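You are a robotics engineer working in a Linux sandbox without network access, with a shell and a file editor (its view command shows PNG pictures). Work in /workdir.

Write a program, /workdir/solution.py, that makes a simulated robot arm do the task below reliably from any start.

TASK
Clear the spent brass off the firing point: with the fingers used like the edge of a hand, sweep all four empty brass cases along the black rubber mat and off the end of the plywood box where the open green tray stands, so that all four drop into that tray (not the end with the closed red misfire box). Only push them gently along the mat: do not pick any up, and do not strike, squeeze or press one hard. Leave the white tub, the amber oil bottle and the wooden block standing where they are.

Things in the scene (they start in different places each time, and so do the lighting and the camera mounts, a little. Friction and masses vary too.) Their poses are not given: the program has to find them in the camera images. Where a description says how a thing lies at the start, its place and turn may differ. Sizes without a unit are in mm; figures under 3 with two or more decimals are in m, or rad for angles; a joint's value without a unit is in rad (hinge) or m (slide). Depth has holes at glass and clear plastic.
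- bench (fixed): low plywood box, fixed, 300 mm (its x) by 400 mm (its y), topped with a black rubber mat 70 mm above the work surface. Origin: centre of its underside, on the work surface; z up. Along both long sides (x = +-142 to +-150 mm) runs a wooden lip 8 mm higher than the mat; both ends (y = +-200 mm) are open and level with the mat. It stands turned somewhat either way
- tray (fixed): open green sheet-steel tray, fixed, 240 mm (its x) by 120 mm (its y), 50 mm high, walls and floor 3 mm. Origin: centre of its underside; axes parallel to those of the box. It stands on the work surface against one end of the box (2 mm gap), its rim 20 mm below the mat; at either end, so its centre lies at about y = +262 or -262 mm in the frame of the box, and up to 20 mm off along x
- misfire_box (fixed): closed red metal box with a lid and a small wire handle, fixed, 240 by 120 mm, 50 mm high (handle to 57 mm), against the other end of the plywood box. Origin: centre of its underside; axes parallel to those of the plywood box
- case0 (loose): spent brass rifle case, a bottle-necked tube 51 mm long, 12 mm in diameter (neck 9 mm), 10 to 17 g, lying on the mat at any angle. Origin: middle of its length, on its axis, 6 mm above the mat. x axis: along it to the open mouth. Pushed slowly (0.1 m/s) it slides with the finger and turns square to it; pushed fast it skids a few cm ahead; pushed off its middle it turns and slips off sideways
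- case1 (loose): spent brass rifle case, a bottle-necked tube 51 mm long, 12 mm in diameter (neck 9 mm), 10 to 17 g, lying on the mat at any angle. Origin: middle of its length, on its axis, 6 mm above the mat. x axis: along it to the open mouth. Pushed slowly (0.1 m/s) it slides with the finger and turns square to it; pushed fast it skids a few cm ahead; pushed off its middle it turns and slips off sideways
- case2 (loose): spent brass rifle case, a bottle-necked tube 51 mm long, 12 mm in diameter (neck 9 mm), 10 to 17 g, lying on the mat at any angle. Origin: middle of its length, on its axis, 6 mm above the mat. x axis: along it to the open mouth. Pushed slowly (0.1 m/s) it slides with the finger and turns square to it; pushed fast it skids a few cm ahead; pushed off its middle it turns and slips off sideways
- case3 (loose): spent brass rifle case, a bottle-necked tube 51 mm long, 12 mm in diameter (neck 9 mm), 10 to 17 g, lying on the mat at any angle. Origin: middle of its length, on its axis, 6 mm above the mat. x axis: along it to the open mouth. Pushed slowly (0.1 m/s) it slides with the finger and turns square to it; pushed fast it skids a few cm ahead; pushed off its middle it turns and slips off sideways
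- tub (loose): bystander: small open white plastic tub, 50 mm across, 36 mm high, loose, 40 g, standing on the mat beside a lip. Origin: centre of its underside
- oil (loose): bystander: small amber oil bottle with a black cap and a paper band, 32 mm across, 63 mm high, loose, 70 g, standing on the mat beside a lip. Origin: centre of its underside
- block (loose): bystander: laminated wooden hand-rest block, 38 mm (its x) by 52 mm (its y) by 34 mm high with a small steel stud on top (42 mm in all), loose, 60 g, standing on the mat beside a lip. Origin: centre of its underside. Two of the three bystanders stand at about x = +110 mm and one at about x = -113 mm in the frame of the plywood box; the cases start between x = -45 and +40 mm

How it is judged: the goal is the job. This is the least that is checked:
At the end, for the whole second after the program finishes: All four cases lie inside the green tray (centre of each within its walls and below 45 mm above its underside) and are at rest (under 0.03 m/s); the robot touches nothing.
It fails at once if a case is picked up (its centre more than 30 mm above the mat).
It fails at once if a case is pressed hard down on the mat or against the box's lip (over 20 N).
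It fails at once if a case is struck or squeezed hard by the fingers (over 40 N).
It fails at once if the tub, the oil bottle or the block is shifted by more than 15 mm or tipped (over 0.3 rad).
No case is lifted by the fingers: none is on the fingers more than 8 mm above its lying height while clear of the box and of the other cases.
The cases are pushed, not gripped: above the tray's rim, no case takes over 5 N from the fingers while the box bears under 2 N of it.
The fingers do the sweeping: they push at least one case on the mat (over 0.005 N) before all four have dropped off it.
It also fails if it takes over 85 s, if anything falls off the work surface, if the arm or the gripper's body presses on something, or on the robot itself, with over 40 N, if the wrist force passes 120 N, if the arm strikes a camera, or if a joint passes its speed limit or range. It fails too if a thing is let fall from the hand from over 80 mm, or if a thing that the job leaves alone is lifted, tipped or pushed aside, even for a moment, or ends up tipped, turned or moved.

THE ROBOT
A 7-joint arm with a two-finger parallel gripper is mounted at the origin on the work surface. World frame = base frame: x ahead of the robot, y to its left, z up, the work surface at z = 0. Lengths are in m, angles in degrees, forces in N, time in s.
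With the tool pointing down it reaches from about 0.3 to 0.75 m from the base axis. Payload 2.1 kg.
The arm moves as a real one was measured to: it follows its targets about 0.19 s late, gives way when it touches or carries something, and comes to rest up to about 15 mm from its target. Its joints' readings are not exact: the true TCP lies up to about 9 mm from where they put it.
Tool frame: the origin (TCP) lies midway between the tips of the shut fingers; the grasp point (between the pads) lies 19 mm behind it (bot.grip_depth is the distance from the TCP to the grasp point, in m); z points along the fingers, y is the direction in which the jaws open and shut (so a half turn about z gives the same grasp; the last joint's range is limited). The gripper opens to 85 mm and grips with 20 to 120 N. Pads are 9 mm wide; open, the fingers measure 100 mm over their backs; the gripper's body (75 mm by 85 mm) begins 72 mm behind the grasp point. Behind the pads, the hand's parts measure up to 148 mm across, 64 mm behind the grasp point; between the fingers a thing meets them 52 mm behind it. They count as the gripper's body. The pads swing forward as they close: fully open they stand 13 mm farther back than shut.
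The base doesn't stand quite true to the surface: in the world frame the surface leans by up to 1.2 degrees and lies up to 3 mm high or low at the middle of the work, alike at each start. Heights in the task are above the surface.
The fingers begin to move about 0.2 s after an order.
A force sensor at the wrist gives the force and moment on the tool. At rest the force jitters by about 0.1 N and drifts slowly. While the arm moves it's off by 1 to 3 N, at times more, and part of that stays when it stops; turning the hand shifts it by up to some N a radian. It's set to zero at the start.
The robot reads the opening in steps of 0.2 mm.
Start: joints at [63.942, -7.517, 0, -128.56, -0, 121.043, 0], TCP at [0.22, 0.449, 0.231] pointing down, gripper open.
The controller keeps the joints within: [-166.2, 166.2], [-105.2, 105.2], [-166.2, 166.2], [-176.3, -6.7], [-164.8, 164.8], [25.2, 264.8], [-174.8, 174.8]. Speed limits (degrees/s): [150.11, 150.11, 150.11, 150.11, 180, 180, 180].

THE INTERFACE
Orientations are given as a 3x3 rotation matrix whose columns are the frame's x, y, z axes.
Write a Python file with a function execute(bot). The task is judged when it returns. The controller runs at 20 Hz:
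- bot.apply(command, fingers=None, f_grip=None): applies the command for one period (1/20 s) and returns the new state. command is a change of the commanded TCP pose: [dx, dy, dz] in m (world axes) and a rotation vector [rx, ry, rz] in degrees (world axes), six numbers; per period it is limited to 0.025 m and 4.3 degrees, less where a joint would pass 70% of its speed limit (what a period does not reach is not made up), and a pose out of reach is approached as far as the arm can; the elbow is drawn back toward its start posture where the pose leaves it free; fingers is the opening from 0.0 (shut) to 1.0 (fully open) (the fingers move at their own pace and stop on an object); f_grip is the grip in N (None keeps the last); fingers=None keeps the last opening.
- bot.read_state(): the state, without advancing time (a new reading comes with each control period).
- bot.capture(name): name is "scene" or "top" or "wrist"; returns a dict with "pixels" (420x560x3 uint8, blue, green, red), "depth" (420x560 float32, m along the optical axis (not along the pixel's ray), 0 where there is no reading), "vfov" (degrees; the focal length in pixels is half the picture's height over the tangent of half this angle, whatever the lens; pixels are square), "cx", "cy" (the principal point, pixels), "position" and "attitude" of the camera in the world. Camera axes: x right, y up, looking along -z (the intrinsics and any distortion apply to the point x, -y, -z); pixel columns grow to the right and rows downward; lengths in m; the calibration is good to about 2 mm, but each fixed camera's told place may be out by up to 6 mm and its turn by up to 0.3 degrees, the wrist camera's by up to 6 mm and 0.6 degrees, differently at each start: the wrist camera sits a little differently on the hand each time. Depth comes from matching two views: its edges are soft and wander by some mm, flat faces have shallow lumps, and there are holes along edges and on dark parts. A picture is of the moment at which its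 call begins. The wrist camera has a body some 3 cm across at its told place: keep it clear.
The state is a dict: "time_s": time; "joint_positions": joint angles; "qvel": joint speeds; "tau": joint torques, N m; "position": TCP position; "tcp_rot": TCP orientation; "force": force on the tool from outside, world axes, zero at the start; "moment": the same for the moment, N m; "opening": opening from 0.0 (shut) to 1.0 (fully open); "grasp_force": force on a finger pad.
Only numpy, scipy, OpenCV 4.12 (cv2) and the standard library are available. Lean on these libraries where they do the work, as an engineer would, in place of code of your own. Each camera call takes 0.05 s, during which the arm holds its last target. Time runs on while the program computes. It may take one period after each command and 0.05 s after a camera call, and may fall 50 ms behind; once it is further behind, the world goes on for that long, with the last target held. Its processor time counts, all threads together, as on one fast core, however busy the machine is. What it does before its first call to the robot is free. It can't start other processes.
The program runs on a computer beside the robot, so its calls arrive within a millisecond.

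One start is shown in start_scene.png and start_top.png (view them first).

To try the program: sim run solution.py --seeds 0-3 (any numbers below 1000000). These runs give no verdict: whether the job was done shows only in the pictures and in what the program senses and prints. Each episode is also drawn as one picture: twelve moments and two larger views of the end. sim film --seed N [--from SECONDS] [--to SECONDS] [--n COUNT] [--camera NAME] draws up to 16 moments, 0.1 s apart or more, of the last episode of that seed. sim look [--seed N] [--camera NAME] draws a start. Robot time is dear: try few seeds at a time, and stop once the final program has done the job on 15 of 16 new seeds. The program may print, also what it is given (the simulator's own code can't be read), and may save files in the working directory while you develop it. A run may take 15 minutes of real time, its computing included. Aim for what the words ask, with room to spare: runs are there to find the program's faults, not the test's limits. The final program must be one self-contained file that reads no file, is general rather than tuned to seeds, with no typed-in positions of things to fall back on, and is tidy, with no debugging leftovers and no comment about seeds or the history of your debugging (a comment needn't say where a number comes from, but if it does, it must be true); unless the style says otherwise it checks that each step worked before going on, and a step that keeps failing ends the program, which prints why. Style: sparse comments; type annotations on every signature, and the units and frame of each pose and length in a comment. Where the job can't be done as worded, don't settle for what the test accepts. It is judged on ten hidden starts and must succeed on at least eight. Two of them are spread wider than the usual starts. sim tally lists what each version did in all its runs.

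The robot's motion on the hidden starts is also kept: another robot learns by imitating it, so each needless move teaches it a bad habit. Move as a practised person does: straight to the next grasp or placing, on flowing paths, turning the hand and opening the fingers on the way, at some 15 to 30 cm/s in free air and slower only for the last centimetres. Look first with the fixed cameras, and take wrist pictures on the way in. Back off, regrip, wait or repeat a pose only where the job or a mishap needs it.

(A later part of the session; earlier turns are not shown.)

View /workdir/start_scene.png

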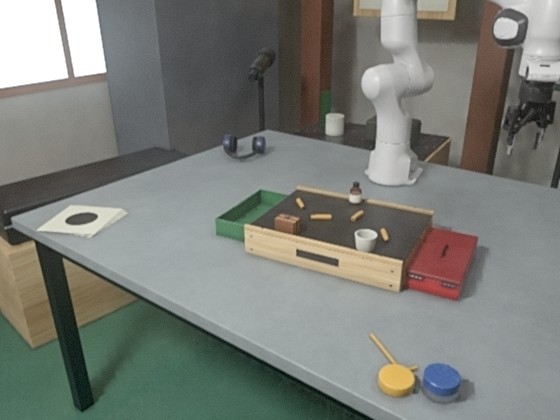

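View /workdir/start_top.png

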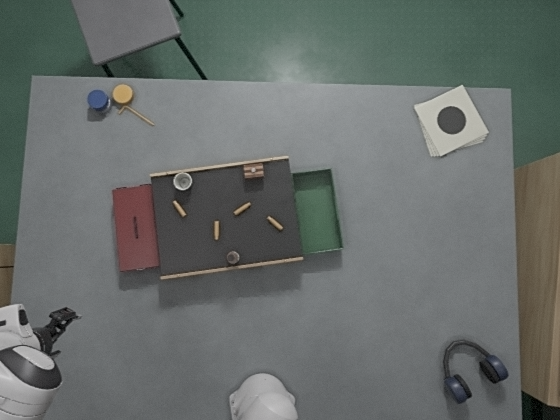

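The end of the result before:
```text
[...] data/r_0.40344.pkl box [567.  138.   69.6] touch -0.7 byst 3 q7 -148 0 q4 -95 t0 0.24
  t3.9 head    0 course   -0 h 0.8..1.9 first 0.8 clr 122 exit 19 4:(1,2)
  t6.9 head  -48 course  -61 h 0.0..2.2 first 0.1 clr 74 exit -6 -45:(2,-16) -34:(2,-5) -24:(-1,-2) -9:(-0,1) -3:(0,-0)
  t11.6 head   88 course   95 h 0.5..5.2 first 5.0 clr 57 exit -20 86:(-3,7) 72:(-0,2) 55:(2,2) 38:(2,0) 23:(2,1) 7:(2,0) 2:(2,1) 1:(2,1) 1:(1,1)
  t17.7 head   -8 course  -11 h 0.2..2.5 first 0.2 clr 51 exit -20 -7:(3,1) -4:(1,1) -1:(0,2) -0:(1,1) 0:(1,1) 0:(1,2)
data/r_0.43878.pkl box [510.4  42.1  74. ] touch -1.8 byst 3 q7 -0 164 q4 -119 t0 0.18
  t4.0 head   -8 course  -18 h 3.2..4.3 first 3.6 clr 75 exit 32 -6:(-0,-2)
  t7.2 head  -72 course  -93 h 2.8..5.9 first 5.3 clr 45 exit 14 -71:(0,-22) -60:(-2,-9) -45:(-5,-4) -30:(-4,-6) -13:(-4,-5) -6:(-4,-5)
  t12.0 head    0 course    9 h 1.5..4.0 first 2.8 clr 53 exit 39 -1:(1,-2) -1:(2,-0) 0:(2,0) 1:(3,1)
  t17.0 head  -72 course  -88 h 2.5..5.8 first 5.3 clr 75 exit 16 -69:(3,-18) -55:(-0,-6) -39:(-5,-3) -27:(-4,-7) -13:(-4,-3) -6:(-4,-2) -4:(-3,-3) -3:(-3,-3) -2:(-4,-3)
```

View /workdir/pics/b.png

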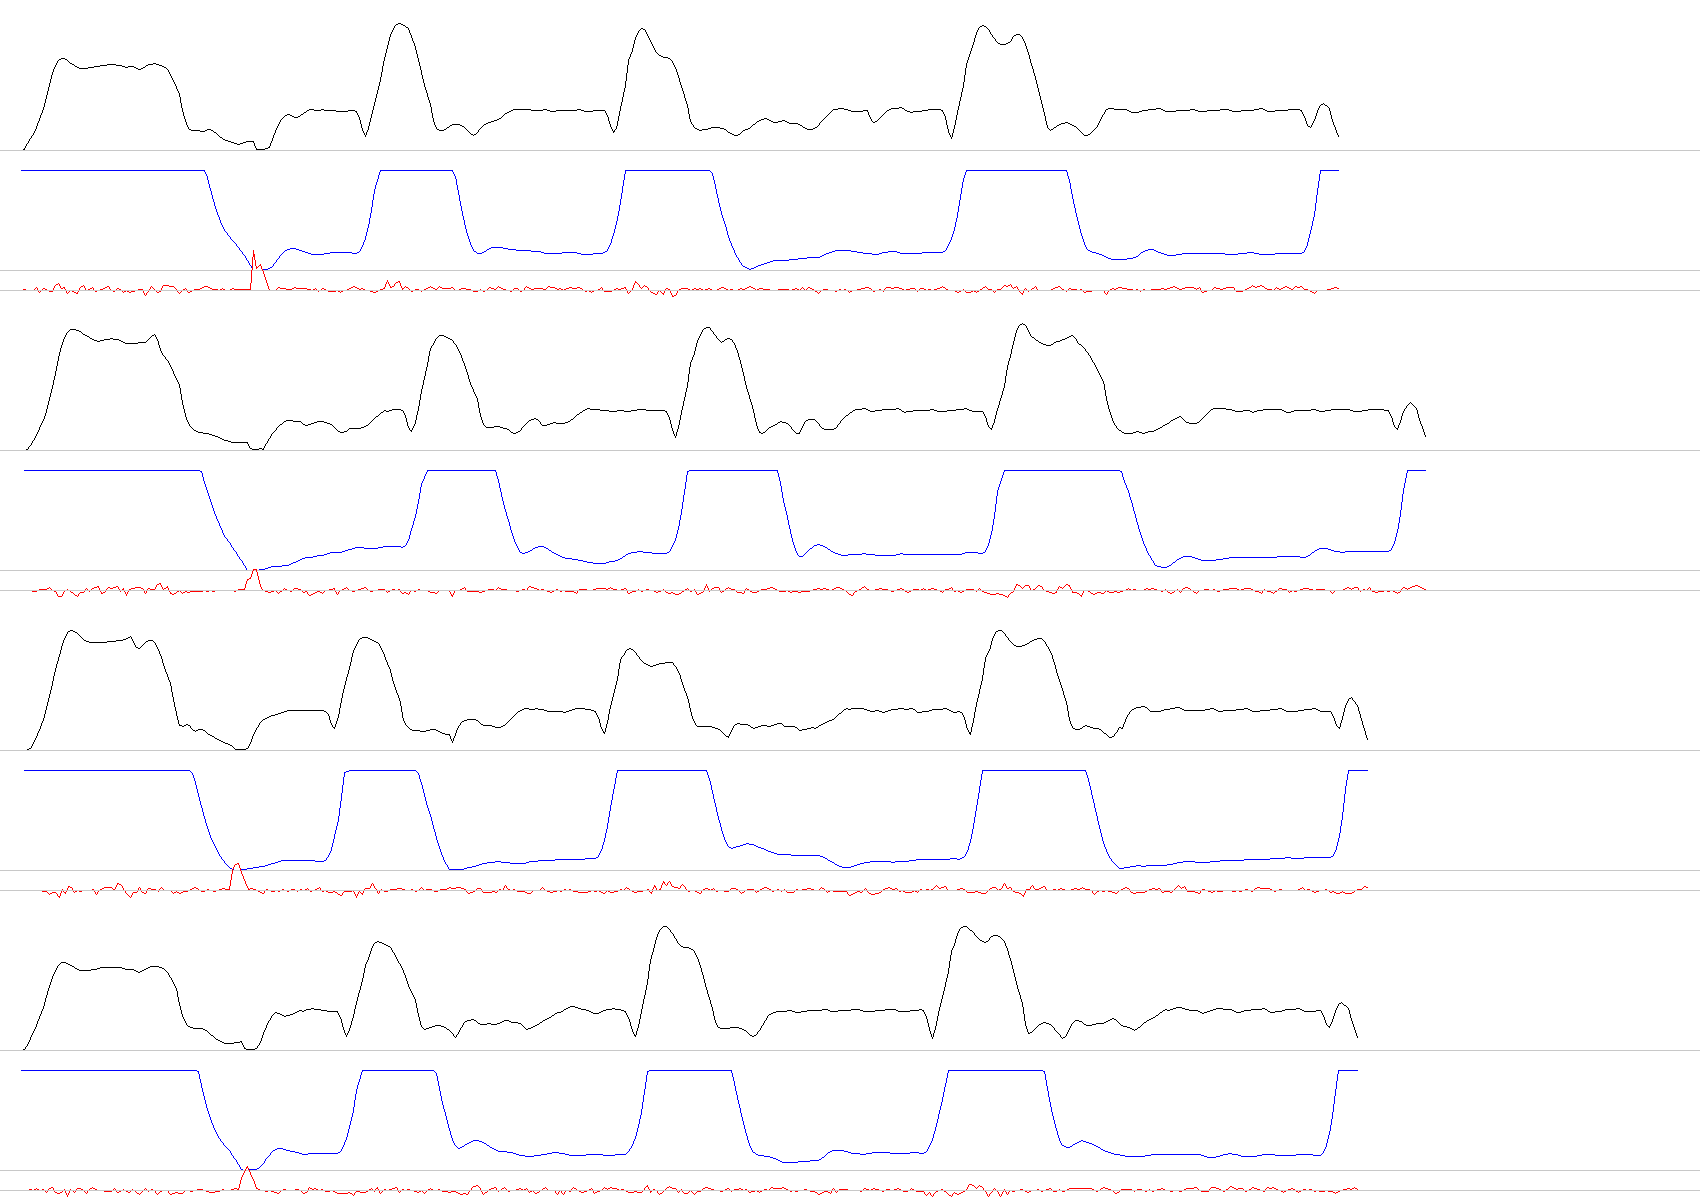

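```bash
cd /workdir; python3 - <<'E'
s=open('solution.py').read()
def rep(a,b):
    global s
    assert s.count(a)==1,a
    s=s.replace(a,b)
rep("white[cv2.dilate(view.brass(0.0), size) > 0] = 0","white[(view.rise < -0.019) | (cv2.dilate(view.brass(0.0), size) > 0)] = 0  # glare")
rep("complex(view.spot(columns.mean(), 0).real, TRAY_Y)","complex(np.clip(view.spot(columns.mean(), 0).real, -0.025, 0.025), TRAY_Y)")
rep("> BYSTANDER_RADIUS + CASE_RADIUS)","> BYSTANDER_RADIUS)")
rep("LAST_START = 72.0","LAST_START = 68.0")
open('solution.py','w').write(s)
E
python3 - <<'E'
import pickle,glob,numpy as np
from solution import *
T=[pickle.load(open(f,'rb'))[k] for f in glob.glob('data/g_*') for k in('top','top2')]+[pickle.load(open(f,'rb'))['sh'][0][2] for f in glob.glob('data/r_*')]
for t in T:
    m=find_mat(t);b=find_bystanders(t,m);r=[]
    for g in (.65,1,1.35):
        u=dict(t,pixels=np.clip(t['pixels']*float(g),0,255).astype('u1'));L=find_layout(u,find_mat(u));r.append((len(L.bystanders),sum(bool(c.whole) for c in L.cases),len(find_cases(u,m,0,b[:0]))))
    print(np.round(b.real*1e3),r)
E
cat solution.py
```

```text
[ 110. -116.  103.] [(3, 4, 4), (3, 4, 4), (3, 4, 4)]
[ 108. -117.  101.] [(3, 4, 4), (3, 4, 4), (3, 4, 4)]
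[ 116. -118.  106.] [(3, 4, 4), (3, 4, 4), (3, 2, 4)]
[ 119. -117.  106.] [(2, 4, 4), (3, 4, 4), (3, 3, 4)]
[-114.  112. -112.] [(3, 4, 4), (3, 4, 4), (3, 4, 5)]
[-114.  114. -111.] [(2, 4, 4), (3, 4, 4), (3, 4, 5)]
[-118.  115. -116.] [(3, 4, 4), (3, 4, 5), (3, 0, 5)]
[-117.  118. -115.] [(3, 4, 4), (3, 4, 6), (3, 0, 5)]
[-110.  112. -112.] [(3, 4, 4), (3, 4, 4), (3, 4, 4)]
[-105.  111. -114.] [(3, 4, 4), (3, 4, 4), (3, 4, 4)]
[-114.  119. -109.] [(3, 4, 4), (3, 4, 4), (3, 4, 4)]
[-112.  120. -109.] [(3, 4, 4), (3, 4, 4), (3, 4, 4)]
[-111.  110. -115.] [(3, 4, 4), (3, 4, 4), (3, 2, 4)]
[-111.  110. -117.] [(3, 4, 4), (3, 4, 4), (3, 3, 4)]
[-111.  111. -109.] [(3, 4, 4), (3, 4, 4), (3, 2, 4)]
[-111.  112. -106.] [(3, 4, 4), (3, 4, 4), (3, 2, 4)]
[-115.  114. -111.] [(3, 4, 4), (3, 4, 4), (3, 4, 4)]
[-108.  112. -107.] [(3, 4, 4), (3, 4, 4), (3, 3, 4)]
[ 111. -107.  117.] [(3, 4, 4), (3, 4, 4), (3, 4, 5)]
[-117.  116. -115.] [(3, 4, 4), (3, 4, 5), (3, 0, 5)]
[-115.  120. -107.] [(3, 4, 4), (3, 4, 4), (3, 4, 4)]
[-111.  110. -116.] [(3, 4, 4), (3, 4, 4), (3, 2, 4)]
[ 116. -119.  105.] [(2, 4, 4), (3, 4, 4), (3, 2, 4)]
[ 110. -117.  103.] [(4, 4, 4), (3, 4, 4), (3, 4, 4)]
[-110.  113. -111.] [(3, 4, 4), (3, 4, 4), (3, 4, 5)]
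"""Sweep four spent cases off the mat into the green tray, one stroke each.

Mat frame: origin at the middle of the mat's surface, y toward the tray, z up.
A pose is (x, y, z, heading) of the TCP in the mat frame, in m and rad. At heading 0
the fingers stand side by side along x and push toward +y, the wrist camera leading.
A spot is a place on the mat written x + iy, in m in the mat frame.
"""
from __future__ import annotations

from collections import deque
from collections.abc import Iterator
from dataclasses import dataclass
from typing import Any

import cv2
import numpy as np
from scipy.interpolate import BPoly
from scipy.optimize import linear_sum_assignment
from scipy.spatial.transform import Rotation

Array = np.ndarray
Shot = dict[str, Any]

cv2.setNumThreads(1)

# Sizes of things, m (area in m^2).
MAT_HEIGHT = 0.070
MAT_HALF = np.array([0.150, 0.200])
TRAY_HALF = np.array([0.120, 0.060])
TRAY_Y = 0.262  # mat frame
TRAY_FLOOR = 0.003 - MAT_HEIGHT  # mat frame
CASE_COUNT = 4
CASE_RADIUS = 0.006
CASE_LENGTH = 0.051
CASE_AREA = 6.6e-4
BYSTANDER_RADIUS = 0.028
BYSTANDER_HEIGHT = 0.063
PIXEL = 0.001  # side of a pixel in a plan view

# The stroke, m; heights are of the fingertips above the mat.
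FINGER_GAP = 0.28  # share of the full opening: one contact near each end of a case
FINGER_SPAN = 0.019  # from the TCP to the back of a finger
FINGER_FRONT = 0.0045  # from the TCP to the edge that pushes
HAND_HALF_WIDTH = 0.025
RIDE_HEIGHT = 0.0025
LANDING_SAG = 0.001  # by which the arm overshoots on coming down
FEEL_HEIGHT = 0.010
HOVER_HEIGHT = 0.030
STANDOFF = 0.012  # from the fingers to the case, on landing
OVERRUN = 0.024  # of the case past the end of the mat
HAND_RADIUS = 0.045  # tightest turn of the stroke
TURN_EASING = 0.022  # length over which a turn dies away
TURN_BIAS = 0.003  # the case is kept this far toward the inside of a turn, for leverage
CASE_TURN_RADIUS = 0.035  # on which a case pushed at one end comes square
MAX_SKEW = np.radians(20)  # between the hand and the case, beyond which the hand stops turning
STEP = 0.004

# Speeds in m/s, acceleration in m/s^2, turning in rad/s.
AIR_SPEED = 0.28
LAND_SPEED = 0.07
FEEL_SPEED = 0.022
MEET_SPEED = 0.055
PUSH_SPEED = 0.10
ACCELERATION = 0.6
TURN_RATE = np.radians(76)

PERIOD = 0.05  # s
LAG = 0.21  # s, from a pose to the hand's being there
WRIST_LIMIT = np.radians(165)
REACH = 0.73  # m from the base axis
TOUCH_FORCE = 3.5  # N
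JAM_FORCE = 15.0  # N
MAX_MISHAPS = 5
LAST_START = 68.0  # s

# The arm: modified DH rows (a in m, d in m, alpha in rad), then its servo as fitted to logged motion.
LINKS = np.array([[0, 0.333, 0], [0, 0, -1], [0, 0.316, 1], [0.0825, 0, 1], [-0.0825, 0.384, -1], [0, 0, 1], [0.088, 0.107, 1]]) * [1, 1, np.pi / 2]
JOINT_STIFFNESS = np.diag([40.0, 30.0, 50.0, 25.0, 35.0, 25.0, 10.0])  # N m/rad
JOINT_FRICTION = np.array([0.45, 0.8, 0.6, 0.9, 0.9, 0.6, 0.45])  # N m
FLANGE_STIFFNESS = np.diag([360.0] * 3 + [17.0] * 3)  # N/m, N m/rad
ELBOW_RETURN = 0.72  # 1/s

HAND_DOWN = Rotation.from_matrix([[0, -1, 0], [-1, 0, 0], [0, 0, -1]])  # mat frame, heading 0


class Failure(Exception):
    """The job cannot go on."""


class Mishap(Exception):
    """A stroke went wrong and may be tried again."""


@dataclass
class Frame:
    origin: Array  # m, world
    axes: Array  # columns are the frame's axes in the world

    def local(self, points: Array) -> Array:
        return (points - self.origin) @ self.axes

    def world(self, points: Array) -> Array:
        return points @ self.axes.T + self.origin


@dataclass
class Case:
    spot: complex
    angle: float  # rad, of its axis from the mat's x
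    whole: bool  # its outline is that of one case, fully in view


@dataclass
class Layout:
    cases: list[Case]
    bystanders: Array  # spots
    tray: complex  # spot of its middle

    @property
    def edge(self) -> float:
        """y of the mat's end at the tray, m."""
        return self.tray.imag - TRAY_Y + MAT_HALF[1]

    def shift(self, offset: complex) -> None:
        self.bystanders = self.bystanders + offset
        self.tray += offset
        for case in self.cases:
            case.spot += offset


@dataclass
class Stroke:
    """A case being pushed, or an array of them. It slides square to its axis, so the hand turns about it."""

    spot: Any  # of the case
    course: Any  # rad, heading square to the case's axis
    heading: Any  # rad, of the hand
    lane: Any  # m, x at which the case is to leave the mat

    def hand(self, gap: float = 0.0) -> Any:
        """Spot of the TCP with the fingers gap (m) behind the case."""
        skew = np.abs(self.heading - self.course)
        behind = gap + FINGER_FRONT + CASE_RADIUS / np.cos(skew) + FINGER_SPAN * np.tan(skew)
        return self.spot - 1j * np.exp(1j * self.heading) * behind

    def pose(self, z: float, gap: float = 0.0) -> Array:
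        spot = self.hand(gap)
        return np.array([spot.real, spot.imag, z, self.heading])

    def turn_wanted(self) -> Any:
        """From the hand's heading to that which leads to the lane, rad."""
        return np.arctan2(self.spot.real - self.lane, 0.10) - self.heading

    def advance(self, length: float) -> None:
        """Pushes the case on by length (m)."""
        skew = self.heading - self.course
        turn = np.clip(self.turn_wanted() * length / TURN_EASING, np.minimum(-MAX_SKEW - skew, 0), np.maximum(MAX_SKEW - skew, 0))
        self.heading = self.heading + np.clip(turn, -length / HAND_RADIUS, length / HAND_RADIUS)
        self.course = self.course + np.clip(self.heading - self.course, -length / CASE_TURN_RADIUS, length / CASE_TURN_RADIUS)
        self.spot = self.spot + 1j * np.exp(1j * self.course) * length


def half_turns_off(angle: Any) -> Any:
    """The angle (rad) brought within a quarter turn of zero."""
    return (angle + np.pi / 2) % np.pi - np.pi / 2


def spot_of(points: Array) -> Any:
    return points[..., 0] + 1j * points[..., 1]


def intrinsics(shot: Shot) -> Array:
    focal = shot["depth"].shape[0] / 2 / np.tan(np.radians(shot["vfov"]) / 2)
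    return np.array([[focal, 0, shot["cx"]], [0, focal, shot["cy"]], [0, 0, 1]])


def projection(shot: Shot) -> Array:
    """Takes a world vector from the camera (m) to (column, row, 1) times its depth."""
    return intrinsics(shot) @ np.diag([1.0, -1.0, -1.0]) @ np.asarray(shot["attitude"]).T


def point_grid(shot: Shot, stride: int) -> Array:
    """World point (m) of every stride-th pixel, NaN where there is no depth."""
    height, width = shot["depth"].shape
    rows, cols = np.mgrid[0:height:stride, 0:width:stride]
    depth = shot["depth"][rows, cols]
    depth = np.where(depth > 0, depth, np.nan)
    scaled = np.stack([cols * depth, rows * depth, depth], axis=-1)
    return scaled @ np.linalg.inv(projection(shot)).T + shot["position"]


def fit_plane(points: Array, bands: tuple[float, ...]) -> Array:
    """(a, b, c) of z = ax + by + c, refitted to the points within each band (m) in turn."""
    design = np.c_[points[:, :2], np.ones(len(points))]
    plane = np.array([0.0, 0.0, np.median(points[:, 2])])
    for band in bands:
        near = np.abs(design @ plane - points[:, 2]) < band
        plane = np.linalg.lstsq(design[near], points[near, 2], rcond=None)[0]
    return plane


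class PlanView:
    """A picture redrawn on a level rectangle: middle (x, y, z) and half sides in m, mat frame."""

    def __init__(self, shot: Shot, mat: Frame, middle: tuple[float, float, float], half: Array) -> None:
        corner = np.array(middle) - np.r_[half, 0]
        width, length = np.round(2 * half / PIXEL).astype(int).tolist()
        warp = projection(shot) @ np.c_[mat.axes[:, :2] * PIXEL, mat.world(corner) - shot["position"]]
        pixels = cv2.warpPerspective(shot["pixels"], warp, (width, length), flags=cv2.INTER_LINEAR | cv2.WARP_INVERSE_MAP)
        depth = cv2.warpPerspective(shot["depth"], warp, (width, length), flags=cv2.INTER_NEAREST | cv2.WARP_INVERSE_MAP)
        plane_depth = warp[2, 0] * np.arange(width) + warp[2, 1] * np.arange(length)[:, None] + warp[2, 2]
        self.corner = spot_of(corner)
        self.camera = mat.local(np.asarray(shot["position"]))
        self.hsv = cv2.cvtColor(pixels, cv2.COLOR_BGR2HSV)
        self.holes = depth == 0
        # m above the rectangle; zero in the holes
        self.rise = np.where(self.holes, 0, (self.camera[2] - middle[2]) * (1 - depth / plane_depth))

    def brass(self, tallest: float) -> Array:
        """Brass-coloured pixels that rise less than tallest (m)."""
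        mask = cv2.inRange(self.hsv, (9, 45, 90), (32, 255, 255))
        mask[self.rise > tallest] = 0
        return cv2.morphologyEx(mask, cv2.MORPH_OPEN, np.ones((3, 3), np.uint8))

    def green(self) -> Array:
        return cv2.inRange(self.hsv, (45, 50, 25), (90, 255, 255))

    def blobs(self, mask: Array, least_area: float) -> Iterator[Array]:
        """Outlines, in pixels, of the patches larger than least_area (m^2)."""
        for outline in cv2.findContours(mask, cv2.RETR_EXTERNAL, cv2.CHAIN_APPROX_SIMPLE)[0]:
            if cv2.contourArea(cv2.convexHull(outline)) * PIXEL**2 > least_area:
                yield outline

    def spot(self, column: float, row: float) -> complex:
        return complex(self.corner + (column + 1j * row) * PIXEL)


def find_mat(shot: Shot) -> Frame:
    points = point_grid(shot, 2)
    sparse = points[::3, ::3].reshape(-1, 3)
    table = sparse[(np.abs(sparse[:, 2]) < 0.03) & (np.abs(spot_of(sparse)) < 0.95)]
    if len(table) < 100:
        raise Failure("the work surface is not in view")
    plane = fit_plane(table, (0.03, 0.01, 0.005))
    height = points[..., 2] - points[..., :2] @ plane[:2] - plane[2]
    raised = (np.abs(height - MAT_HEIGHT - 0.004) < 0.013).astype(np.uint8)
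    raised = cv2.morphologyEx(raised, cv2.MORPH_OPEN, np.ones((3, 3), np.uint8))
    count, labels, stats, _ = cv2.connectedComponentsWithStats(raised)
    if count < 2:
        raise Failure("nothing stands at the height of the mat")
    top = labels == 1 + np.argmax(stats[1:, cv2.CC_STAT_AREA])
    (x, y), sides, degrees = cv2.minAreaRect(points[top][:, :2].astype(np.float32))
    if np.abs(np.sort(sides) - 2 * MAT_HALF).max() > 0.04:
        raise Failure(f"the largest raised face measures {np.round(sides, 3)} m and is not the mat")
    turn = np.radians(degrees if sides[0] < sides[1] else degrees + 90)
    up = np.r_[-plane[:2], 1.0]
    up /= np.linalg.norm(up)
    along = np.cross(up, [np.cos(turn), np.sin(turn), 0.0])
    along /= np.linalg.norm(along)
    origin = np.array([x, y, plane @ [x, y, 1.0] + np.median(height[top])])
    either_way = [Frame(origin, np.c_[np.cross(end, up), end, up]) for end in (along, -along)]
    return max(either_way, key=lambda mat: np.count_nonzero(tray_view(shot, mat).green()))


def tray_view(shot: Shot, mat: Frame) -> PlanView:
    return PlanView(shot, mat, (0.0, TRAY_Y, -0.02), TRAY_HALF + [0.04, 0.0])


def find_tray(shot: Shot, mat: Frame) -> complex:
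    view = tray_view(shot, mat)
    green = view.green() > 0
    if green.mean() < 0.25:
        raise Failure("no green tray stands at either end of the box")
    columns = np.flatnonzero(green.mean(axis=0) > 0.3)
    return complex(np.clip(view.spot(columns.mean(), 0).real, -0.025, 0.025), TRAY_Y)


def find_bystanders(shot: Shot, mat: Frame) -> Array:
    view = PlanView(shot, mat, (0.0, 0.0, 0.025), MAT_HALF - 0.012)
    size = np.ones((7, 7), np.uint8)
    glass = cv2.morphologyEx(view.holes.astype(np.uint8), cv2.MORPH_OPEN, size)
    tall = cv2.morphologyEx(((view.rise > -0.010) & ~view.holes).astype(np.uint8), cv2.MORPH_OPEN, size)
    grey = np.median(view.hsv[..., 2])
    white = cv2.inRange(view.hsv, (0, 0, min(grey + 70, 220)), (180, 30, 255))
    white[(view.rise < -0.019) | (cv2.dilate(view.brass(0.0), size) > 0)] = 0  # glare
    standing = cv2.morphologyEx(tall | glass | white, cv2.MORPH_CLOSE, np.ones((13, 13), np.uint8))
    return np.array([view.spot(*cv2.minEnclosingCircle(blob)[0]) for blob in view.blobs(standing, 4e-4)], complex)


def find_cases(shot: Shot, mat: Frame, level: float, bystanders: Array) -> list[Case]:
    """Cases lying on the mat, whose surface is at z = level (m, mat frame)."""
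    view = PlanView(shot, mat, (0.0, 0.0, level + CASE_RADIUS), MAT_HALF + [-0.025, 0.010])
    mask = view.brass(0.013)
    mask[view.rise < -0.020] = 0
    cases = []
    for blob in view.blobs(cv2.morphologyEx(mask, cv2.MORPH_CLOSE, np.ones((5, 5), np.uint8)), 0.4 * CASE_AREA):
        m = cv2.moments(blob)
        spot = view.spot(m["m10"] / m["m00"], m["m01"] / m["m00"])
        width, length = np.sort(cv2.minAreaRect(blob)[1]) * PIXEL
        if length < 2.5 * CASE_LENGTH and np.all(np.abs(bystanders - spot) > BYSTANDER_RADIUS):
            whole = abs(length - CASE_LENGTH) < 0.008 and width < 0.019
            cases.append(Case(spot, 0.5 * np.arctan2(2 * m["mu11"], m["mu20"] - m["mu02"]), whole))
    return cases


def find_layout(shot: Shot, mat: Frame) -> Layout:
    bystanders = find_bystanders(shot, mat)
    cases = sorted(find_cases(shot, mat, 0.0, bystanders), key=lambda case: not case.whole)
    return Layout(cases[:CASE_COUNT], bystanders, find_tray(shot, mat))


def mat_level(shot: Shot, mat: Frame, spot: complex) -> float | None:
    """z (m, mat frame) at which the wrist camera sees the mat at a spot, if it sees enough of it."""
    points = mat.local(point_grid(shot, 8).reshape(-1, 3))
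    points = points[np.all(np.abs(points) < np.r_[MAT_HALF - 0.025, 0.025], axis=1)]
    if len(points) < 400:
        return None
    return float(fit_plane(points, (0.010, 0.004, 0.002)) @ [spot.real, spot.imag, 1.0])
< truncated lines 344-465 >
...deque(maxlen=8)  # time (s), then the pose
        self.restart(self.pose)
        self.slip = np.zeros(7)  # -1 to 1: the way each joint last moved
        self.trim = np.zeros(6)  # m and rad, world

    @property
    def time(self) -> float:
        return self.bot.read_state()["time_s"]

    @property
    def tip(self) -> Array:
        """Measured TCP, m in the mat frame."""
        return self.mat.local(self.state["position"])

    @property
    def heading(self) -> float:
        """Measured heading, rad."""
        return float(np.angle(1j * spot_of(self.state["tcp_rot"][:, 0] @ self.mat.axes)))

    @property
    def load(self) -> float:
        """Rise (N) of the upward force on the tool above its recent level, lone spikes aside."""
        return float(min(list(self.lifts)[-2:]) - np.median(self.lifts))

    def restart(self, pose: Array) -> None:
        self.pose = pose
        self.history.clear()
        self.history.append(np.r_[self.time, pose])

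    def target(self, pose: Array) -> tuple[Array, Rotation]:
        """World position (m) and orientation of the TCP for a pose."""
        turn = Rotation.from_matrix(self.mat.axes) * Rotation.from_rotvec([0, 0, pose[3]]) * HAND_DOWN
        return self.mat.world(pose[:3]), turn

    def due(self) -> Array:
        """The pose at which the hand should be by now."""
        past = np.array(self.history)
        return np.array([np.interp(self.time - LAG, past[:, 0], part) for part in past[:, 1:].T])

    def friction_lead(self, pose: Array) -> Array:
        """How far (m and rad, world) the target must lead the hand to overcome the joints' friction."""
        change = pose - self.pose
        twist = np.r_[self.mat.axes @ change[:3], self.mat.axes[:, 2] * change[3]]
        joints = np.radians(self.state["joint_positions"])
        flange, tool = jacobians(joints, self.state["position"])
        inverse = np.linalg.pinv(tool)
        turns = inverse @ twist - ELBOW_RETURN * PERIOD * joints[2] * (np.eye(7) - inverse @ tool)[:, 2]
        self.slip = np.clip(self.slip + np.clip(turns / 0.001, -0.7, 0.7), -1, 1)
        stiffness = JOINT_STIFFNESS + flange.T @ FLANGE_STIFFNESS @ flange
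        return tool @ np.linalg.solve(stiffness, JOINT_FRICTION * self.slip)

    def step(self, pose: Array, picture_next: bool = False) -> None:
        """Commands a pose; half a period further if the target will then stand still for a picture."""
        self.state = self.bot.read_state()
        aim = pose + 0.5 * (pose - self.pose) * picture_next
        position, turn = self.target(self.due())
        error = np.r_[position - self.state["position"], (turn * Rotation.from_matrix(self.state["tcp_rot"]).inv()).as_rotvec()]
        self.trim = np.clip(self.trim + self.INTEGRAL_GAIN * PERIOD * error, -self.MAX_TRIM, self.MAX_TRIM)
        steer = self.friction_lead(pose) + self.trim + self.GAIN * error
        self.pose = pose

        position, turn = self.target(aim)
        move = position + steer[:3] - self.sent[0]
        spin = (Rotation.from_rotvec(steer[3:]) * turn * self.sent[1].inv()).as_rotvec(degrees=True)
        move *= 0.024 / max(np.linalg.norm(move), 0.024)
        spin *= 4.2 / max(np.linalg.norm(spin), 4.2)
        self.sent = self.sent[0] + move, Rotation.from_rotvec(spin, degrees=True) * self.sent[1]
        self.state = self.bot.apply(np.r_[move, spin], fingers=FINGER_GAP)
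        self.history.append(np.r_[self.time, pose])
        self.lifts.append(self.state["force"][2])

    def hold(self, periods: int) -> None:
        for _ in range(periods):
            self.step(self.pose)

    def poses(self, path: Array, limit: Array | float, first: float, last: float) -> Iterator[tuple[float, Array]]:
        """Yields the time gone (s) and the pose to command in each period."""
        times = schedule(path, limit, first, last)
        gone, before = 0.0, self.time - PERIOD
        while gone < times[-1] - 0.5 * PERIOD * (last > 0):
            now = self.time
            gone, before = gone + min(now - before, 2 * PERIOD), now
            yield gone, np.array([np.interp(gone, times, part) for part in path.T])

    def move(self, path: Array, limit: Array | float, first: float = 0.0, last: float = 0.0) -> None:
        for _, pose in self.poses(path, limit, first, last):
            self.step(pose)


class Sweeper:
    def __init__(self, bot: Any) -> None:
        self.bot = bot
        shot = bot.capture("top")
        self.mat = find_mat(shot)
        self.layout = find_layout(shot, self.mat)
        self.arm = Arm(bot, self.mat)
        self.aligned = False  # the layout has been shifted to where the wrist camera sees it
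        self.level = 0.0  # m, mat frame: z of the mat under the hand as the wrist camera sees it
        self.touch: float | None = None  # m: z of the TCP, less level, with the fingertips on the mat
        self.in_tray = 0.0  # brass seen in the tray, in cases
        self.drops = 0  # strokes after which there was more of it
        self.drop_pending = False

    def look(self) -> list[Case]:
        shot = self.bot.capture("wrist")
        level = mat_level(shot, self.mat, spot_of(self.arm.tip))
        if level is not None:
            self.level = level
        return find_cases(shot, self.mat, self.level, self.layout.bystanders)

    def update(self, seen: list[Case]) -> list[Case]:
        """Moves the known cases to where they are seen, and returns those that were."""
        known, seen = self.layout.cases, [case for case in seen if case.whole]
        gaps = np.array([case.spot for case in seen], complex) - np.array([case.spot for case in known], complex)[:, None]
        pairs = [pair for pair in zip(*linear_sum_assignment(np.minimum(np.abs(gaps), 0.045))) if abs(gaps[pair]) < 0.04]
        if pairs and not self.aligned:
            self.layout.shift(np.mean([gaps[pair] for pair in pairs]))
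            self.aligned = True
        for old, new in pairs:
            known[old].spot, known[old].angle = seen[new].spot, seen[new].angle
        return [known[old] for old, _ in pairs]

    def tray_brass(self) -> Array:
        middle = (self.layout.tray.real, self.layout.tray.imag, self.level + TRAY_FLOOR + CASE_RADIUS)
        return PlanView(self.bot.capture("wrist"), self.mat, middle, TRAY_HALF + 0.008).brass(0.030)

    def check_drop(self) -> Array:
        brass = self.tray_brass()
        amount = np.count_nonzero(brass) * PIXEL**2 / CASE_AREA
        self.drops += amount > self.in_tray + 0.3
        self.in_tray, self.drop_pending = amount, False
        print(f"{self.arm.time:.1f} s: brass of about {amount:.1f} cases lies in the tray")
        return brass

    def fly(self, goal: Array, last: float) -> None:
        path = plan_flight(self.arm.pose, goal, self.layout.bystanders)
        for gone, pose in self.arm.poses(path, AIR_SPEED, MEET_SPEED * self.drop_pending, last):
            look = self.drop_pending and gone > 0.35
            self.arm.step(pose, look)
            if look:
                self.check_drop()

    def approach(self, case: Case) -> Stroke:
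        """Brings the hand over the place behind the case and returns the stroke from there."""
        stroke = plan_stroke(case, self.layout, self.mat)
        for _ in range(3):
            self.fly(stroke.pose(self.level + HOVER_HEIGHT, STANDOFF), LAND_SPEED)
            for _ in range(3):
                seen = self.look()
                if any(found is case for found in self.update(seen)):
                    break
                self.arm.hold(2)
            else:
                self.update_from_heap(case, seen)
            stroke = plan_stroke(case, self.layout, self.mat, self.arm.pose[3])
            change = stroke.pose(0.0, STANDOFF) - self.arm.pose
            if abs(spot_of(change)) < 0.025 and abs(change[3]) < np.radians(15):
                return stroke
        raise Mishap("the place to land behind the case keeps changing")

    def update_from_heap(self, case: Case, seen: list[Case]) -> None:
        """Cases that lie touching show as one patch, and are pushed as one."""
        near = [patch for patch in seen if abs(patch.spot - case.spot) < 0.03]
        if not near:
            raise Mishap("the case is not where it was expected")
        case.spot, case.angle = near[0].spot, near[0].angle

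    def descent(self, goal: Array) -> Array:
        start = self.arm.pose
        return curve([start, above(start, -0.005), above(goal, 0.8 * (start[2] - goal[2])), goal])

    def feel_mat(self, landing: Array) -> None:
        """Sets the fingertips on the mat, once, to learn their true height."""
        arm = self.arm
        arm.move(self.descent(above(landing, self.level + FEEL_HEIGHT)), LAND_SPEED, LAND_SPEED, FEEL_SPEED)
        while arm.load < TOUCH_FORCE or arm.tip[2] > self.level + 0.009:
            if arm.pose[2] < self.level - 0.02 or arm.load > JAM_FORCE:
                raise Mishap("the fingers did not meet the mat")
            arm.step(above(arm.pose, -FEEL_SPEED * PERIOD))
        self.touch = arm.tip[2] - self.level
        arm.restart(above(landing, arm.tip[2]))

    def ride_z(self) -> float:
        """z of the TCP while sweeping, m in the mat frame."""
        return self.level + self.touch + RIDE_HEIGHT

    def land(self, stroke: Stroke) -> None:
        """Lowers the fingers behind the case and brings them up to it."""
        arm = self.arm
        if self.touch is None:
            self.feel_mat(stroke.pose(0.0, STANDOFF))
            z = self.ride_z()
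            arm.move(curve([arm.pose, stroke.pose(z, STANDOFF), stroke.pose(z)]), MEET_SPEED, FEEL_SPEED, MEET_SPEED)
            return
        z = self.ride_z() + LANDING_SAG
        landing = stroke.pose(z, STANDOFF)
        bend = curve([above(landing, 0.006), landing, landing, stroke.pose(z)])
        path = np.r_[self.descent(bend[0])[:-1], bend]
        limit = np.interp(path[:, 2] - z, [0.0, 0.003, 0.015], [MEET_SPEED, 0.7 * MEET_SPEED, LAND_SPEED])
        for _, pose in arm.poses(path, limit, LAND_SPEED, MEET_SPEED):
            arm.step(pose)
            if arm.load > JAM_FORCE:
                raise Mishap("the fingers came down on something")

    def push(self, stroke: Stroke) -> None:
        """Pushes the case off the end, keeping it across both fingers by the wrist camera."""
        arm = self.arm
        speed, z = MEET_SPEED, arm.pose[2]
        offset = skew = 0.0  # m and rad, as last seen
        sidestep = swing = 0.0  # m and rad: corrections to the case's place and course still to be made
        looked, before = arm.time, arm.time - PERIOD
        while stroke.spot.imag < self.layout.edge + OVERRUN:
            unturned = max(abs(stroke.turn_wanted()), abs(stroke.heading - arm.heading), abs(skew))
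            careful = unturned > np.radians(9) or abs(offset) > 0.008
            look = arm.time - looked > (0.12 if careful else 0.42) and arm.tip[1] < self.layout.edge - 0.028
            interval, before = min(arm.time - before, 2 * PERIOD), arm.time
            near_edge = stroke.spot.imag > self.layout.edge - 0.02
            speed = min(MEET_SPEED if careful and not near_edge else PUSH_SPEED, speed + 0.15 * interval)
            stroke.spot += 0.4 * sidestep * np.exp(1j * stroke.heading)
            stroke.course += 0.4 * swing
            sidestep, swing = 0.6 * sidestep, 0.6 * swing
            stroke.advance(speed * interval)
            z += 0.25 * (self.ride_z() - z)
            arm.step(stroke.pose(z), look)
            if arm.load > JAM_FORCE:
                raise Mishap("the fingers ran onto something")
            if look:
                offset, skew = self.sight_case()
                sidestep = 0.6 * (offset + TURN_BIAS * np.clip(stroke.turn_wanted() / np.radians(15), -1, 1))
                swing = 0.5 * (stroke.heading + skew - stroke.course) * (abs(skew) > np.radians(6))
                looked = arm.time

    def sight_case(self) -> tuple[float, float]:
        """The pushed case's offset to the right of the fingers (m) and its skew from them (rad)."""
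        tip, heading = spot_of(self.arm.tip), self.arm.heading
        for case in self.look():
            seen = (case.spot - tip) * np.exp(-1j * heading)
            if abs(seen.real) < 0.024 and -0.002 < seen.imag < 0.06:
                return seen.real, half_turns_off(case.angle - heading)
        raise Mishap("the case slipped off the fingers")

    def rise(self) -> None:
        start = self.arm.pose
        self.arm.move(curve([start, above(start, 0.04)]), AIR_SPEED, MEET_SPEED)

    def survey(self) -> None:
        """Swings the arm out of the top camera's way, past the tray, and finds the cases afresh."""
        side = np.sign(self.mat.axes[1, 1])
        bearing = np.angle(spot_of(self.mat.world(np.array([-side * MAT_HALF[0], MAT_HALF[1], 0.0])))) + side * 0.45
        aside = self.mat.local(np.array([0.48 * np.cos(bearing), 0.48 * np.sin(bearing), 0.22]))
        self.fly(np.r_[aside, side * 0.5], 0.0)
        self.arm.hold(4)
        self.layout, self.aligned = find_layout(self.bot.capture("top"), self.mat), False

    def withdraw(self) -> None:
        """Lifts the hand and watches the tray until the cases lie still."""
        self.rise()
        before = self.check_drop()
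        for _ in range(10):
            self.arm.hold(4)
            brass = self.tray_brass()
            if np.count_nonzero(cv2.erode(brass ^ before, np.ones((3, 3), np.uint8))) < 20:
                return
            before = brass

    def run(self) -> None:
        if len(self.layout.cases) != CASE_COUNT:
            print(f"{len(self.layout.cases)} patches of brass show on the mat")
        mishaps = 0
        while self.layout.cases:
            if mishaps > MAX_MISHAPS or self.arm.time > LAST_START:
                raise Failure(f"cases remain on the mat after {mishaps} mishaps and {self.arm.time:.0f} s")
            case = max(self.layout.cases, key=lambda c: c.spot.imag)
            try:
                stroke = self.approach(case)
                self.land(stroke)
                self.push(stroke)
            except Mishap as mishap:
                print(f"{self.arm.time:.1f} s: {mishap}")
                mishaps += 1
                self.survey()
                continue
            self.layout.cases = [other for other in self.layout.cases if other is not case]
            self.drop_pending = True
            if not self.layout.cases:
                self.withdraw()
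                if self.drops < CASE_COUNT and self.in_tray < CASE_COUNT - 0.5:
                    self.survey()
        if self.drops < CASE_COUNT and self.in_tray < CASE_COUNT - 0.5:
            raise Failure(f"no case shows on the mat, but only {self.drops} were seen to land in the tray")


def execute(bot: Any) -> None:
    try:
        Sweeper(bot).run()
        print("done: all four cases are in the tray")
    except Failure as failure:
        print(f"stopped: {failure}")
```

```bash
cd /workdir; python3 - <<'E'
s=open('solution.py').read()
def rep(a,b):
    global s
    assert s.count(a)==1,a
    s=s.replace(a,b)
rep("< 0.008 and width < 0.019","< 0.009 and width < 0.023")
rep("JAM_FORCE = 15.0","JAM_FORCE = 11.0")
rep("then its servo as fitted to logged motion.","then a model of its servo.")
rep("LINKS = np.array([[0, 0.333, 0], [0, 0, -1], [0, 0.316, 1], [0.0825, 0, 1], [-0.0825, 0.384, -1], [0, 0, 1], [0.088, 0.107, 1]]) * [1, 1, np.pi / 2]",
"LINKS = np.array(\n    [[0, 0.333, 0], [0, 0, -1], [0, 0.316, 1], [0.0825, 0, 1], [-0.0825, 0.384, -1], [0, 0, 1], [0.088, 0.107, 1]]\n) * [1, 1, np.pi / 2]")
rep('''        turn = np.clip(self.turn_wanted() * length / TURN_EASING, np.minimum(-MAX_SKEW - skew, 0), np.maximum(MAX_SKEW - skew, 0))
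''','''        turn = self.turn_wanted() * length / TURN_EASING
        turn = np.clip(turn, np.minimum(-MAX_SKEW - skew, 0), np.maximum(MAX_SKEW - skew, 0))
''')
rep('''        self.course = self.course + np.clip(self.heading - self.course, -length / CASE_TURN_RADIUS, length / CASE_TURN_RADIUS)
''','''        most = length / CASE_TURN_RADIUS
        self.course = self.course + np.clip(self.heading - self.course, -most, most)
''')
rep("        width, length = np.round(2 * half / PIXEL).astype(int).tolist()\n","        width, length = size = np.round(2 * half / PIXEL).astype(int).tolist()\n")
s=s.replace("warp, (width, length), flags","warp, size, flags")
rep('''        self.camera = mat.local(np.asarray(shot["position"]))\n''','')
rep('''        # m above the rectangle; zero in the holes
        self.rise = np.where(self.holes, 0, (self.camera[2] - middle[2]) * (1 - depth / plane_depth))''','''        camera_height = mat.local(np.asarray(shot["position"]))[2] - middle[2]
        self.rise = np.where(self.holes, 0, camera_height * (1 - depth / plane_depth))  # m above the rectangle''')
rep('''        error = np.r_[position - self.state["position"], (turn * Rotation.from_matrix(self.state["tcp_rot"]).inv()).as_rotvec()]
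''','''        misturn = turn * Rotation.from_matrix(self.state["tcp_rot"]).inv()
        error = np.r_[position - self.state["position"], misturn.as_rotvec()]
''')
rep('''        pairs = [pair for pair in zip(*linear_sum_assignment(np.minimum(np.abs(gaps), 0.045))) if abs(gaps[pair]) < 0.04]
''','''        matches = zip(*linear_sum_assignment(np.minimum(np.abs(gaps), 0.045)))
        pairs = [pair for pair in matches if abs(gaps[pair]) < 0.04]
''')
rep('''    swept, swept_headings = np.r_[hands[:1], hands[1::2], spots[1::2]], np.r_[headings[:1], headings[1::2], headings[1::2]]
''','''    swept = np.r_[hands[:1], hands[1::2], spots[1::2]], np.r_[headings[:1], headings[1::2], headings[1::2]]
''')
s=s.replace("clearance(swept, swept_headings,","clearance(*swept,")
rep("(Rotation.from_euler(\"XZ\", np.c_[LINKS[:, 2], joints])).as_matrix()","Rotation.from_euler(\"XZ\", np.c_[LINKS[:, 2], joints]).as_matrix()")
rep("half_turns_off(angle: Any)","within_quarter_turn(angle: Any)")
s=s.replace("half_turns_off","within_quarter_turn")
rep('The angle (rad) brought within a quarter turn of zero.','The angle (rad) less whole half turns.')
rep('''    starts = starts[(np.abs(within_quarter_turn(case.angle - starts)) < np.radians(40)) & (np.abs(starts) < np.radians(125))]
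''','''    starts = starts[np.abs(starts) < np.radians(125)]
    starts = starts[np.abs(within_quarter_turn(case.angle - starts)) < np.radians(40)]
''')
rep('''    def fly(self, goal: Array, last: float) -> None:
''','''    def fly(self, goal: Array, last: float) -> None:
        """Flies to a pose, arriving at speed last (m/s), and looks into the tray on leaving it."""
''')
rep('''    def pose(self, z: float, gap: float = 0.0) -> Array:
''','''    def pose(self, z: float, gap: float = 0.0) -> Array:
        """The hand's pose at z (m, mat frame)."""
''')
rep('''        if self.drops < CASE_COUNT and self.in_tray < CASE_COUNT - 0.5:
            raise''','''        if not self.all_landed():
            raise''')
rep("if self.drops < CASE_COUNT and self.in_tray < CASE_COUNT - 0.5:","if not self.all_landed():")
rep('''    def run(self)''','''    def all_landed(self) -> bool:
        return self.drops >= CASE_COUNT or self.in_tray > CASE_COUNT - 0.5

    def run(self)''')
rep('''def above(pose: Array, height: float) -> Array:
''','''def above(pose: Array, height: float) -> Array:
    """The pose raised by height (m)."""
''')
rep('''    def descent(self, goal: Array) -> Array:
''','''    def descent(self, goal: Array) -> Array:
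        """Poses from here down to the goal pose, with any sideways move made early."""
''')
open('solution.py','w').write(s)
E
awk 'length>120{print FILENAME": "FNR": "length}' solution.py; sed -n 345,475p solution.py
cat > force.py <<'E'

_n=[0]
_ap=Sweeper.approach
def _a(w,c):
    s=_ap(w,c);_n[0]+=1
    if _n[0]==2: s.spot+=0.027*np.exp(1j*s.heading)*(-1 if s.spot.real<0 else 1)*-1
    return s
Sweeper.approach=_a
E
cat solution.py force.py > dev2.py; sim run dev2.py --seeds 9
```

```text
solution.py: 560: 122
    lanes = layout.tray.real + np.linspace(-0.05, 0.05, 7)
    heading, lane = np.repeat(starts, len(lanes)), np.tile(lanes, len(starts))
    skew = within_quarter_turn(case.angle - heading)
    trial = Stroke(np.full(len(lane), case.spot), heading + skew, heading, lane)

    trail = [(trial.hand(STANDOFF), heading, trial.spot)]
    while len(trail) < 2 or trail[-1][2].imag.min() < layout.edge:
        trail.append((trial.hand(), trial.heading, trial.spot))
        trial.advance(STEP)
    hands, headings, spots = (np.array(part) for part in zip(*trail))
    ends = np.argmax(spots.imag >= layout.edge, axis=0)
    index = np.minimum(np.arange(len(trail))[:, None], ends)
    hands, headings, spots = (np.take_along_axis(part, index, 0) for part in (hands, headings, spots))
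    swept = np.r_[hands[:1], hands[1::2], spots[1::2]], np.r_[headings[:1], headings[1::2], headings[1::2]]

    along = np.linspace(-0.02, 0.02, 3)
    others = np.ravel([c.spot + along * np.exp(1j * c.angle) for c in layout.cases if c is not case])
    world = spot_of(mat.origin) + hands * spot_of(mat.axes[:, 0])
    last_joint = np.angle(world) - hand_bearing(mat) - headings
    cost = (
        (skew / np.radians(40)) ** 2
        + excess(np.abs(skew), MAX_SKEW, np.radians(10))
        + np.abs(np.diff(headings, axis=0)).sum(axis=0)
        + np.abs(headings[-1])
        + 3 * STEP * ends
        + excess(np.abs(spots[-1].real - layout.tray.real), 0.035, 0.02)
        + excess(-clearance(*swept, layout.bystanders).min(axis=0), -BYSTANDER_RADIUS - 0.025, 0.008)
        + excess(-clearance(*swept, others).min(axis=0), -0.018, 0.007)
        + excess(np.abs(last_joint).max(axis=0), WRIST_LIMIT, np.radians(2))
        + excess(np.abs(world).max(axis=0), REACH, 0.02)
    )
    if heading_now is not None:
        cost += 4 * np.abs(heading - heading_now)
    best = np.argmin(cost)
    return Stroke(case.spot, heading[best] + skew[best], heading[best], lane[best])


def curve(controls: list[Array]) -> Array:
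    """Poses on a Bezier curve; the hand turns evenly along it and has finished a little before the end."""
    path = BPoly(np.array(controls)[:, None, :], [0, 1])(np.linspace(0, 1, 80))
    travelled = np.r_[0, np.cumsum(np.linalg.norm(np.diff(path[:, :3], axis=0), axis=1))]
    path[:, 3] = np.interp(travelled, [0, 0.93 * travelled[-1]], [controls[0][3], controls[-1][3]])
    return path


def above(pose: Array, height: float) -> Array:
    """The pose raised by height (m)."""
    return pose + [0, 0, height, 0]


def plan_flight(start: Array, goal: Array, bystanders: Array) -> Array:
    """The lowest arc between two poses that clears the bystanders and comes down on the goal."""
    margin = min(BYSTANDER_RADIUS + 0.025, *(clearance(spot_of(p), p[3], bystanders) - 0.003 for p in (start, goal)))
    for lift in np.arange(0.03, 0.17, 0.02):
        leave = above(start, lift + 0.02) if start[2] < 2 * HOVER_HEIGHT else start + (goal - start) * [0.3, 0.3, 0, 0]
        path = curve([start, leave, above(goal, lift), goal])
        low = path[path[:, 2] < BYSTANDER_HEIGHT + 0.030]
        if np.all(clearance(spot_of(low), low[:, 3], bystanders) > margin):
            break
    return path


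def schedule(path: Array, limit: Array | float, first: float, last: float) -> Array:
    """Time (s) at each pose, given the speed limit along the path and the speeds at its ends (m/s)."""
    steps = np.diff(path[:, :3], axis=0)
    lengths = np.maximum(np.linalg.norm(steps, axis=1), 1e-6)
    distance = np.r_[0, np.cumsum(lengths)]
    bend = np.linalg.norm(np.diff(steps / lengths[:, None], axis=0), axis=1) / (0.5 * (lengths[1:] + lengths[:-1]))
    cap = np.minimum(limit, np.r_[first, np.sqrt(ACCELERATION / (bend + 1e-6)), last])
    cap[1:] = np.minimum(cap[1:], TURN_RATE * lengths / (np.abs(np.diff(path[:, 3])) + 1e-9))
    speed = np.sqrt((cap**2 + 2 * ACCELERATION * np.abs(distance[:, None] - distance)).min(axis=1))
    return np.r_[0, np.cumsum(2 * lengths / (speed[1:] + speed[:-1]))]


def jacobians(joints: Array, tcp: Array) -> tuple[Array, Array]:
    """World Jacobians of the flange and of the TCP (m, world) at the joint angles (rad)."""
    turns = Rotation.from_euler("XZ", np.c_[LINKS[:, 2], joints]).as_matrix()
    frame, place = np.eye(3), np.zeros(3)
    axes, places = np.empty((7, 3)), np.empty((7, 3))
    for i, (a, d, _) in enumerate(LINKS):
        place = place + a * frame[:, 0]
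        frame = frame @ turns[i]
        place = place + d * frame[:, 2]
        axes[i], places[i] = frame[:, 2], place
    flange, tool = (np.r_[np.cross(axes, point - places).T, axes.T] for point in (place, tcp))
    return flange, tool


class Arm:
    """Follows poses with a fixed delay, steering out the error that friction in the joints leaves."""

    GAIN = 0.4
    INTEGRAL_GAIN = 0.6  # 1/s
    MAX_TRIM = np.array([0.02] * 3 + [0.06] * 3)  # m and rad, world

    def __init__(self, bot: Any, mat: Frame) -> None:
        self.bot, self.mat = bot, mat
        self.state = bot.read_state()
        self.sent = self.state["position"].copy(), Rotation.from_matrix(self.state["tcp_rot"])  # m, world
        self.pose = np.r_[self.tip, np.angle(spot_of(self.state["tcp_rot"][:, 0])) - hand_bearing(mat)]
        self.lifts = deque([self.state["force"][2]], maxlen=20)  # N, upward force on the tool
        self.history: deque[Array] = deque(maxlen=8)  # time (s), then the pose
        self.restart(self.pose)
        self.slip = np.zeros(7)  # -1 to 1: the way each joint last moved
        self.trim = np.zeros(6)  # m and rad, world

    @property
    def time(self) -> float:
        return self.bot.read_state()["time_s"]

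    @property
    def tip(self) -> Array:
        """Measured TCP, m in the mat frame."""
        return self.mat.local(self.state["position"])

    @property
    def heading(self) -> float:
        """Measured heading, rad."""
        return float(np.angle(1j * spot_of(self.state["tcp_rot"][:, 0] @ self.mat.axes)))

    @property
    def load(self) -> float:
        """Rise (N) of the upward force on the tool above its recent level, lone spikes aside."""
        return float(min(list(self.lifts)[-2:]) - np.median(self.lifts))

    def restart(self, pose: Array) -> None:
        self.pose = pose
        self.history.clear()
        self.history.append(np.r_[self.time, pose])

    def target(self, pose: Array) -> tuple[Array, Rotation]:
seed 9: ran (28.55 s)
  peaks (forces smoothed over 0.04 s; joint_speed as a share of its limit): {'wrist_N': 9.03, 'joint_speed': 0.47}
  printed:
    5.9 s: brass of about 1.0 cases lies in the tray
    8.1 s: the case slipped off the fingers
    15.5 s: brass of about 2.0 cases lies in the tray
    20.7 s: brass of about 2.9 cases lies in the tray
    27.0 s: brass of about 3.8 cases lies in the tray
    done: all four cases are in the tray
seed 9 drawn, picture: /workdir/pics/film_22_9.png
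1 run
```

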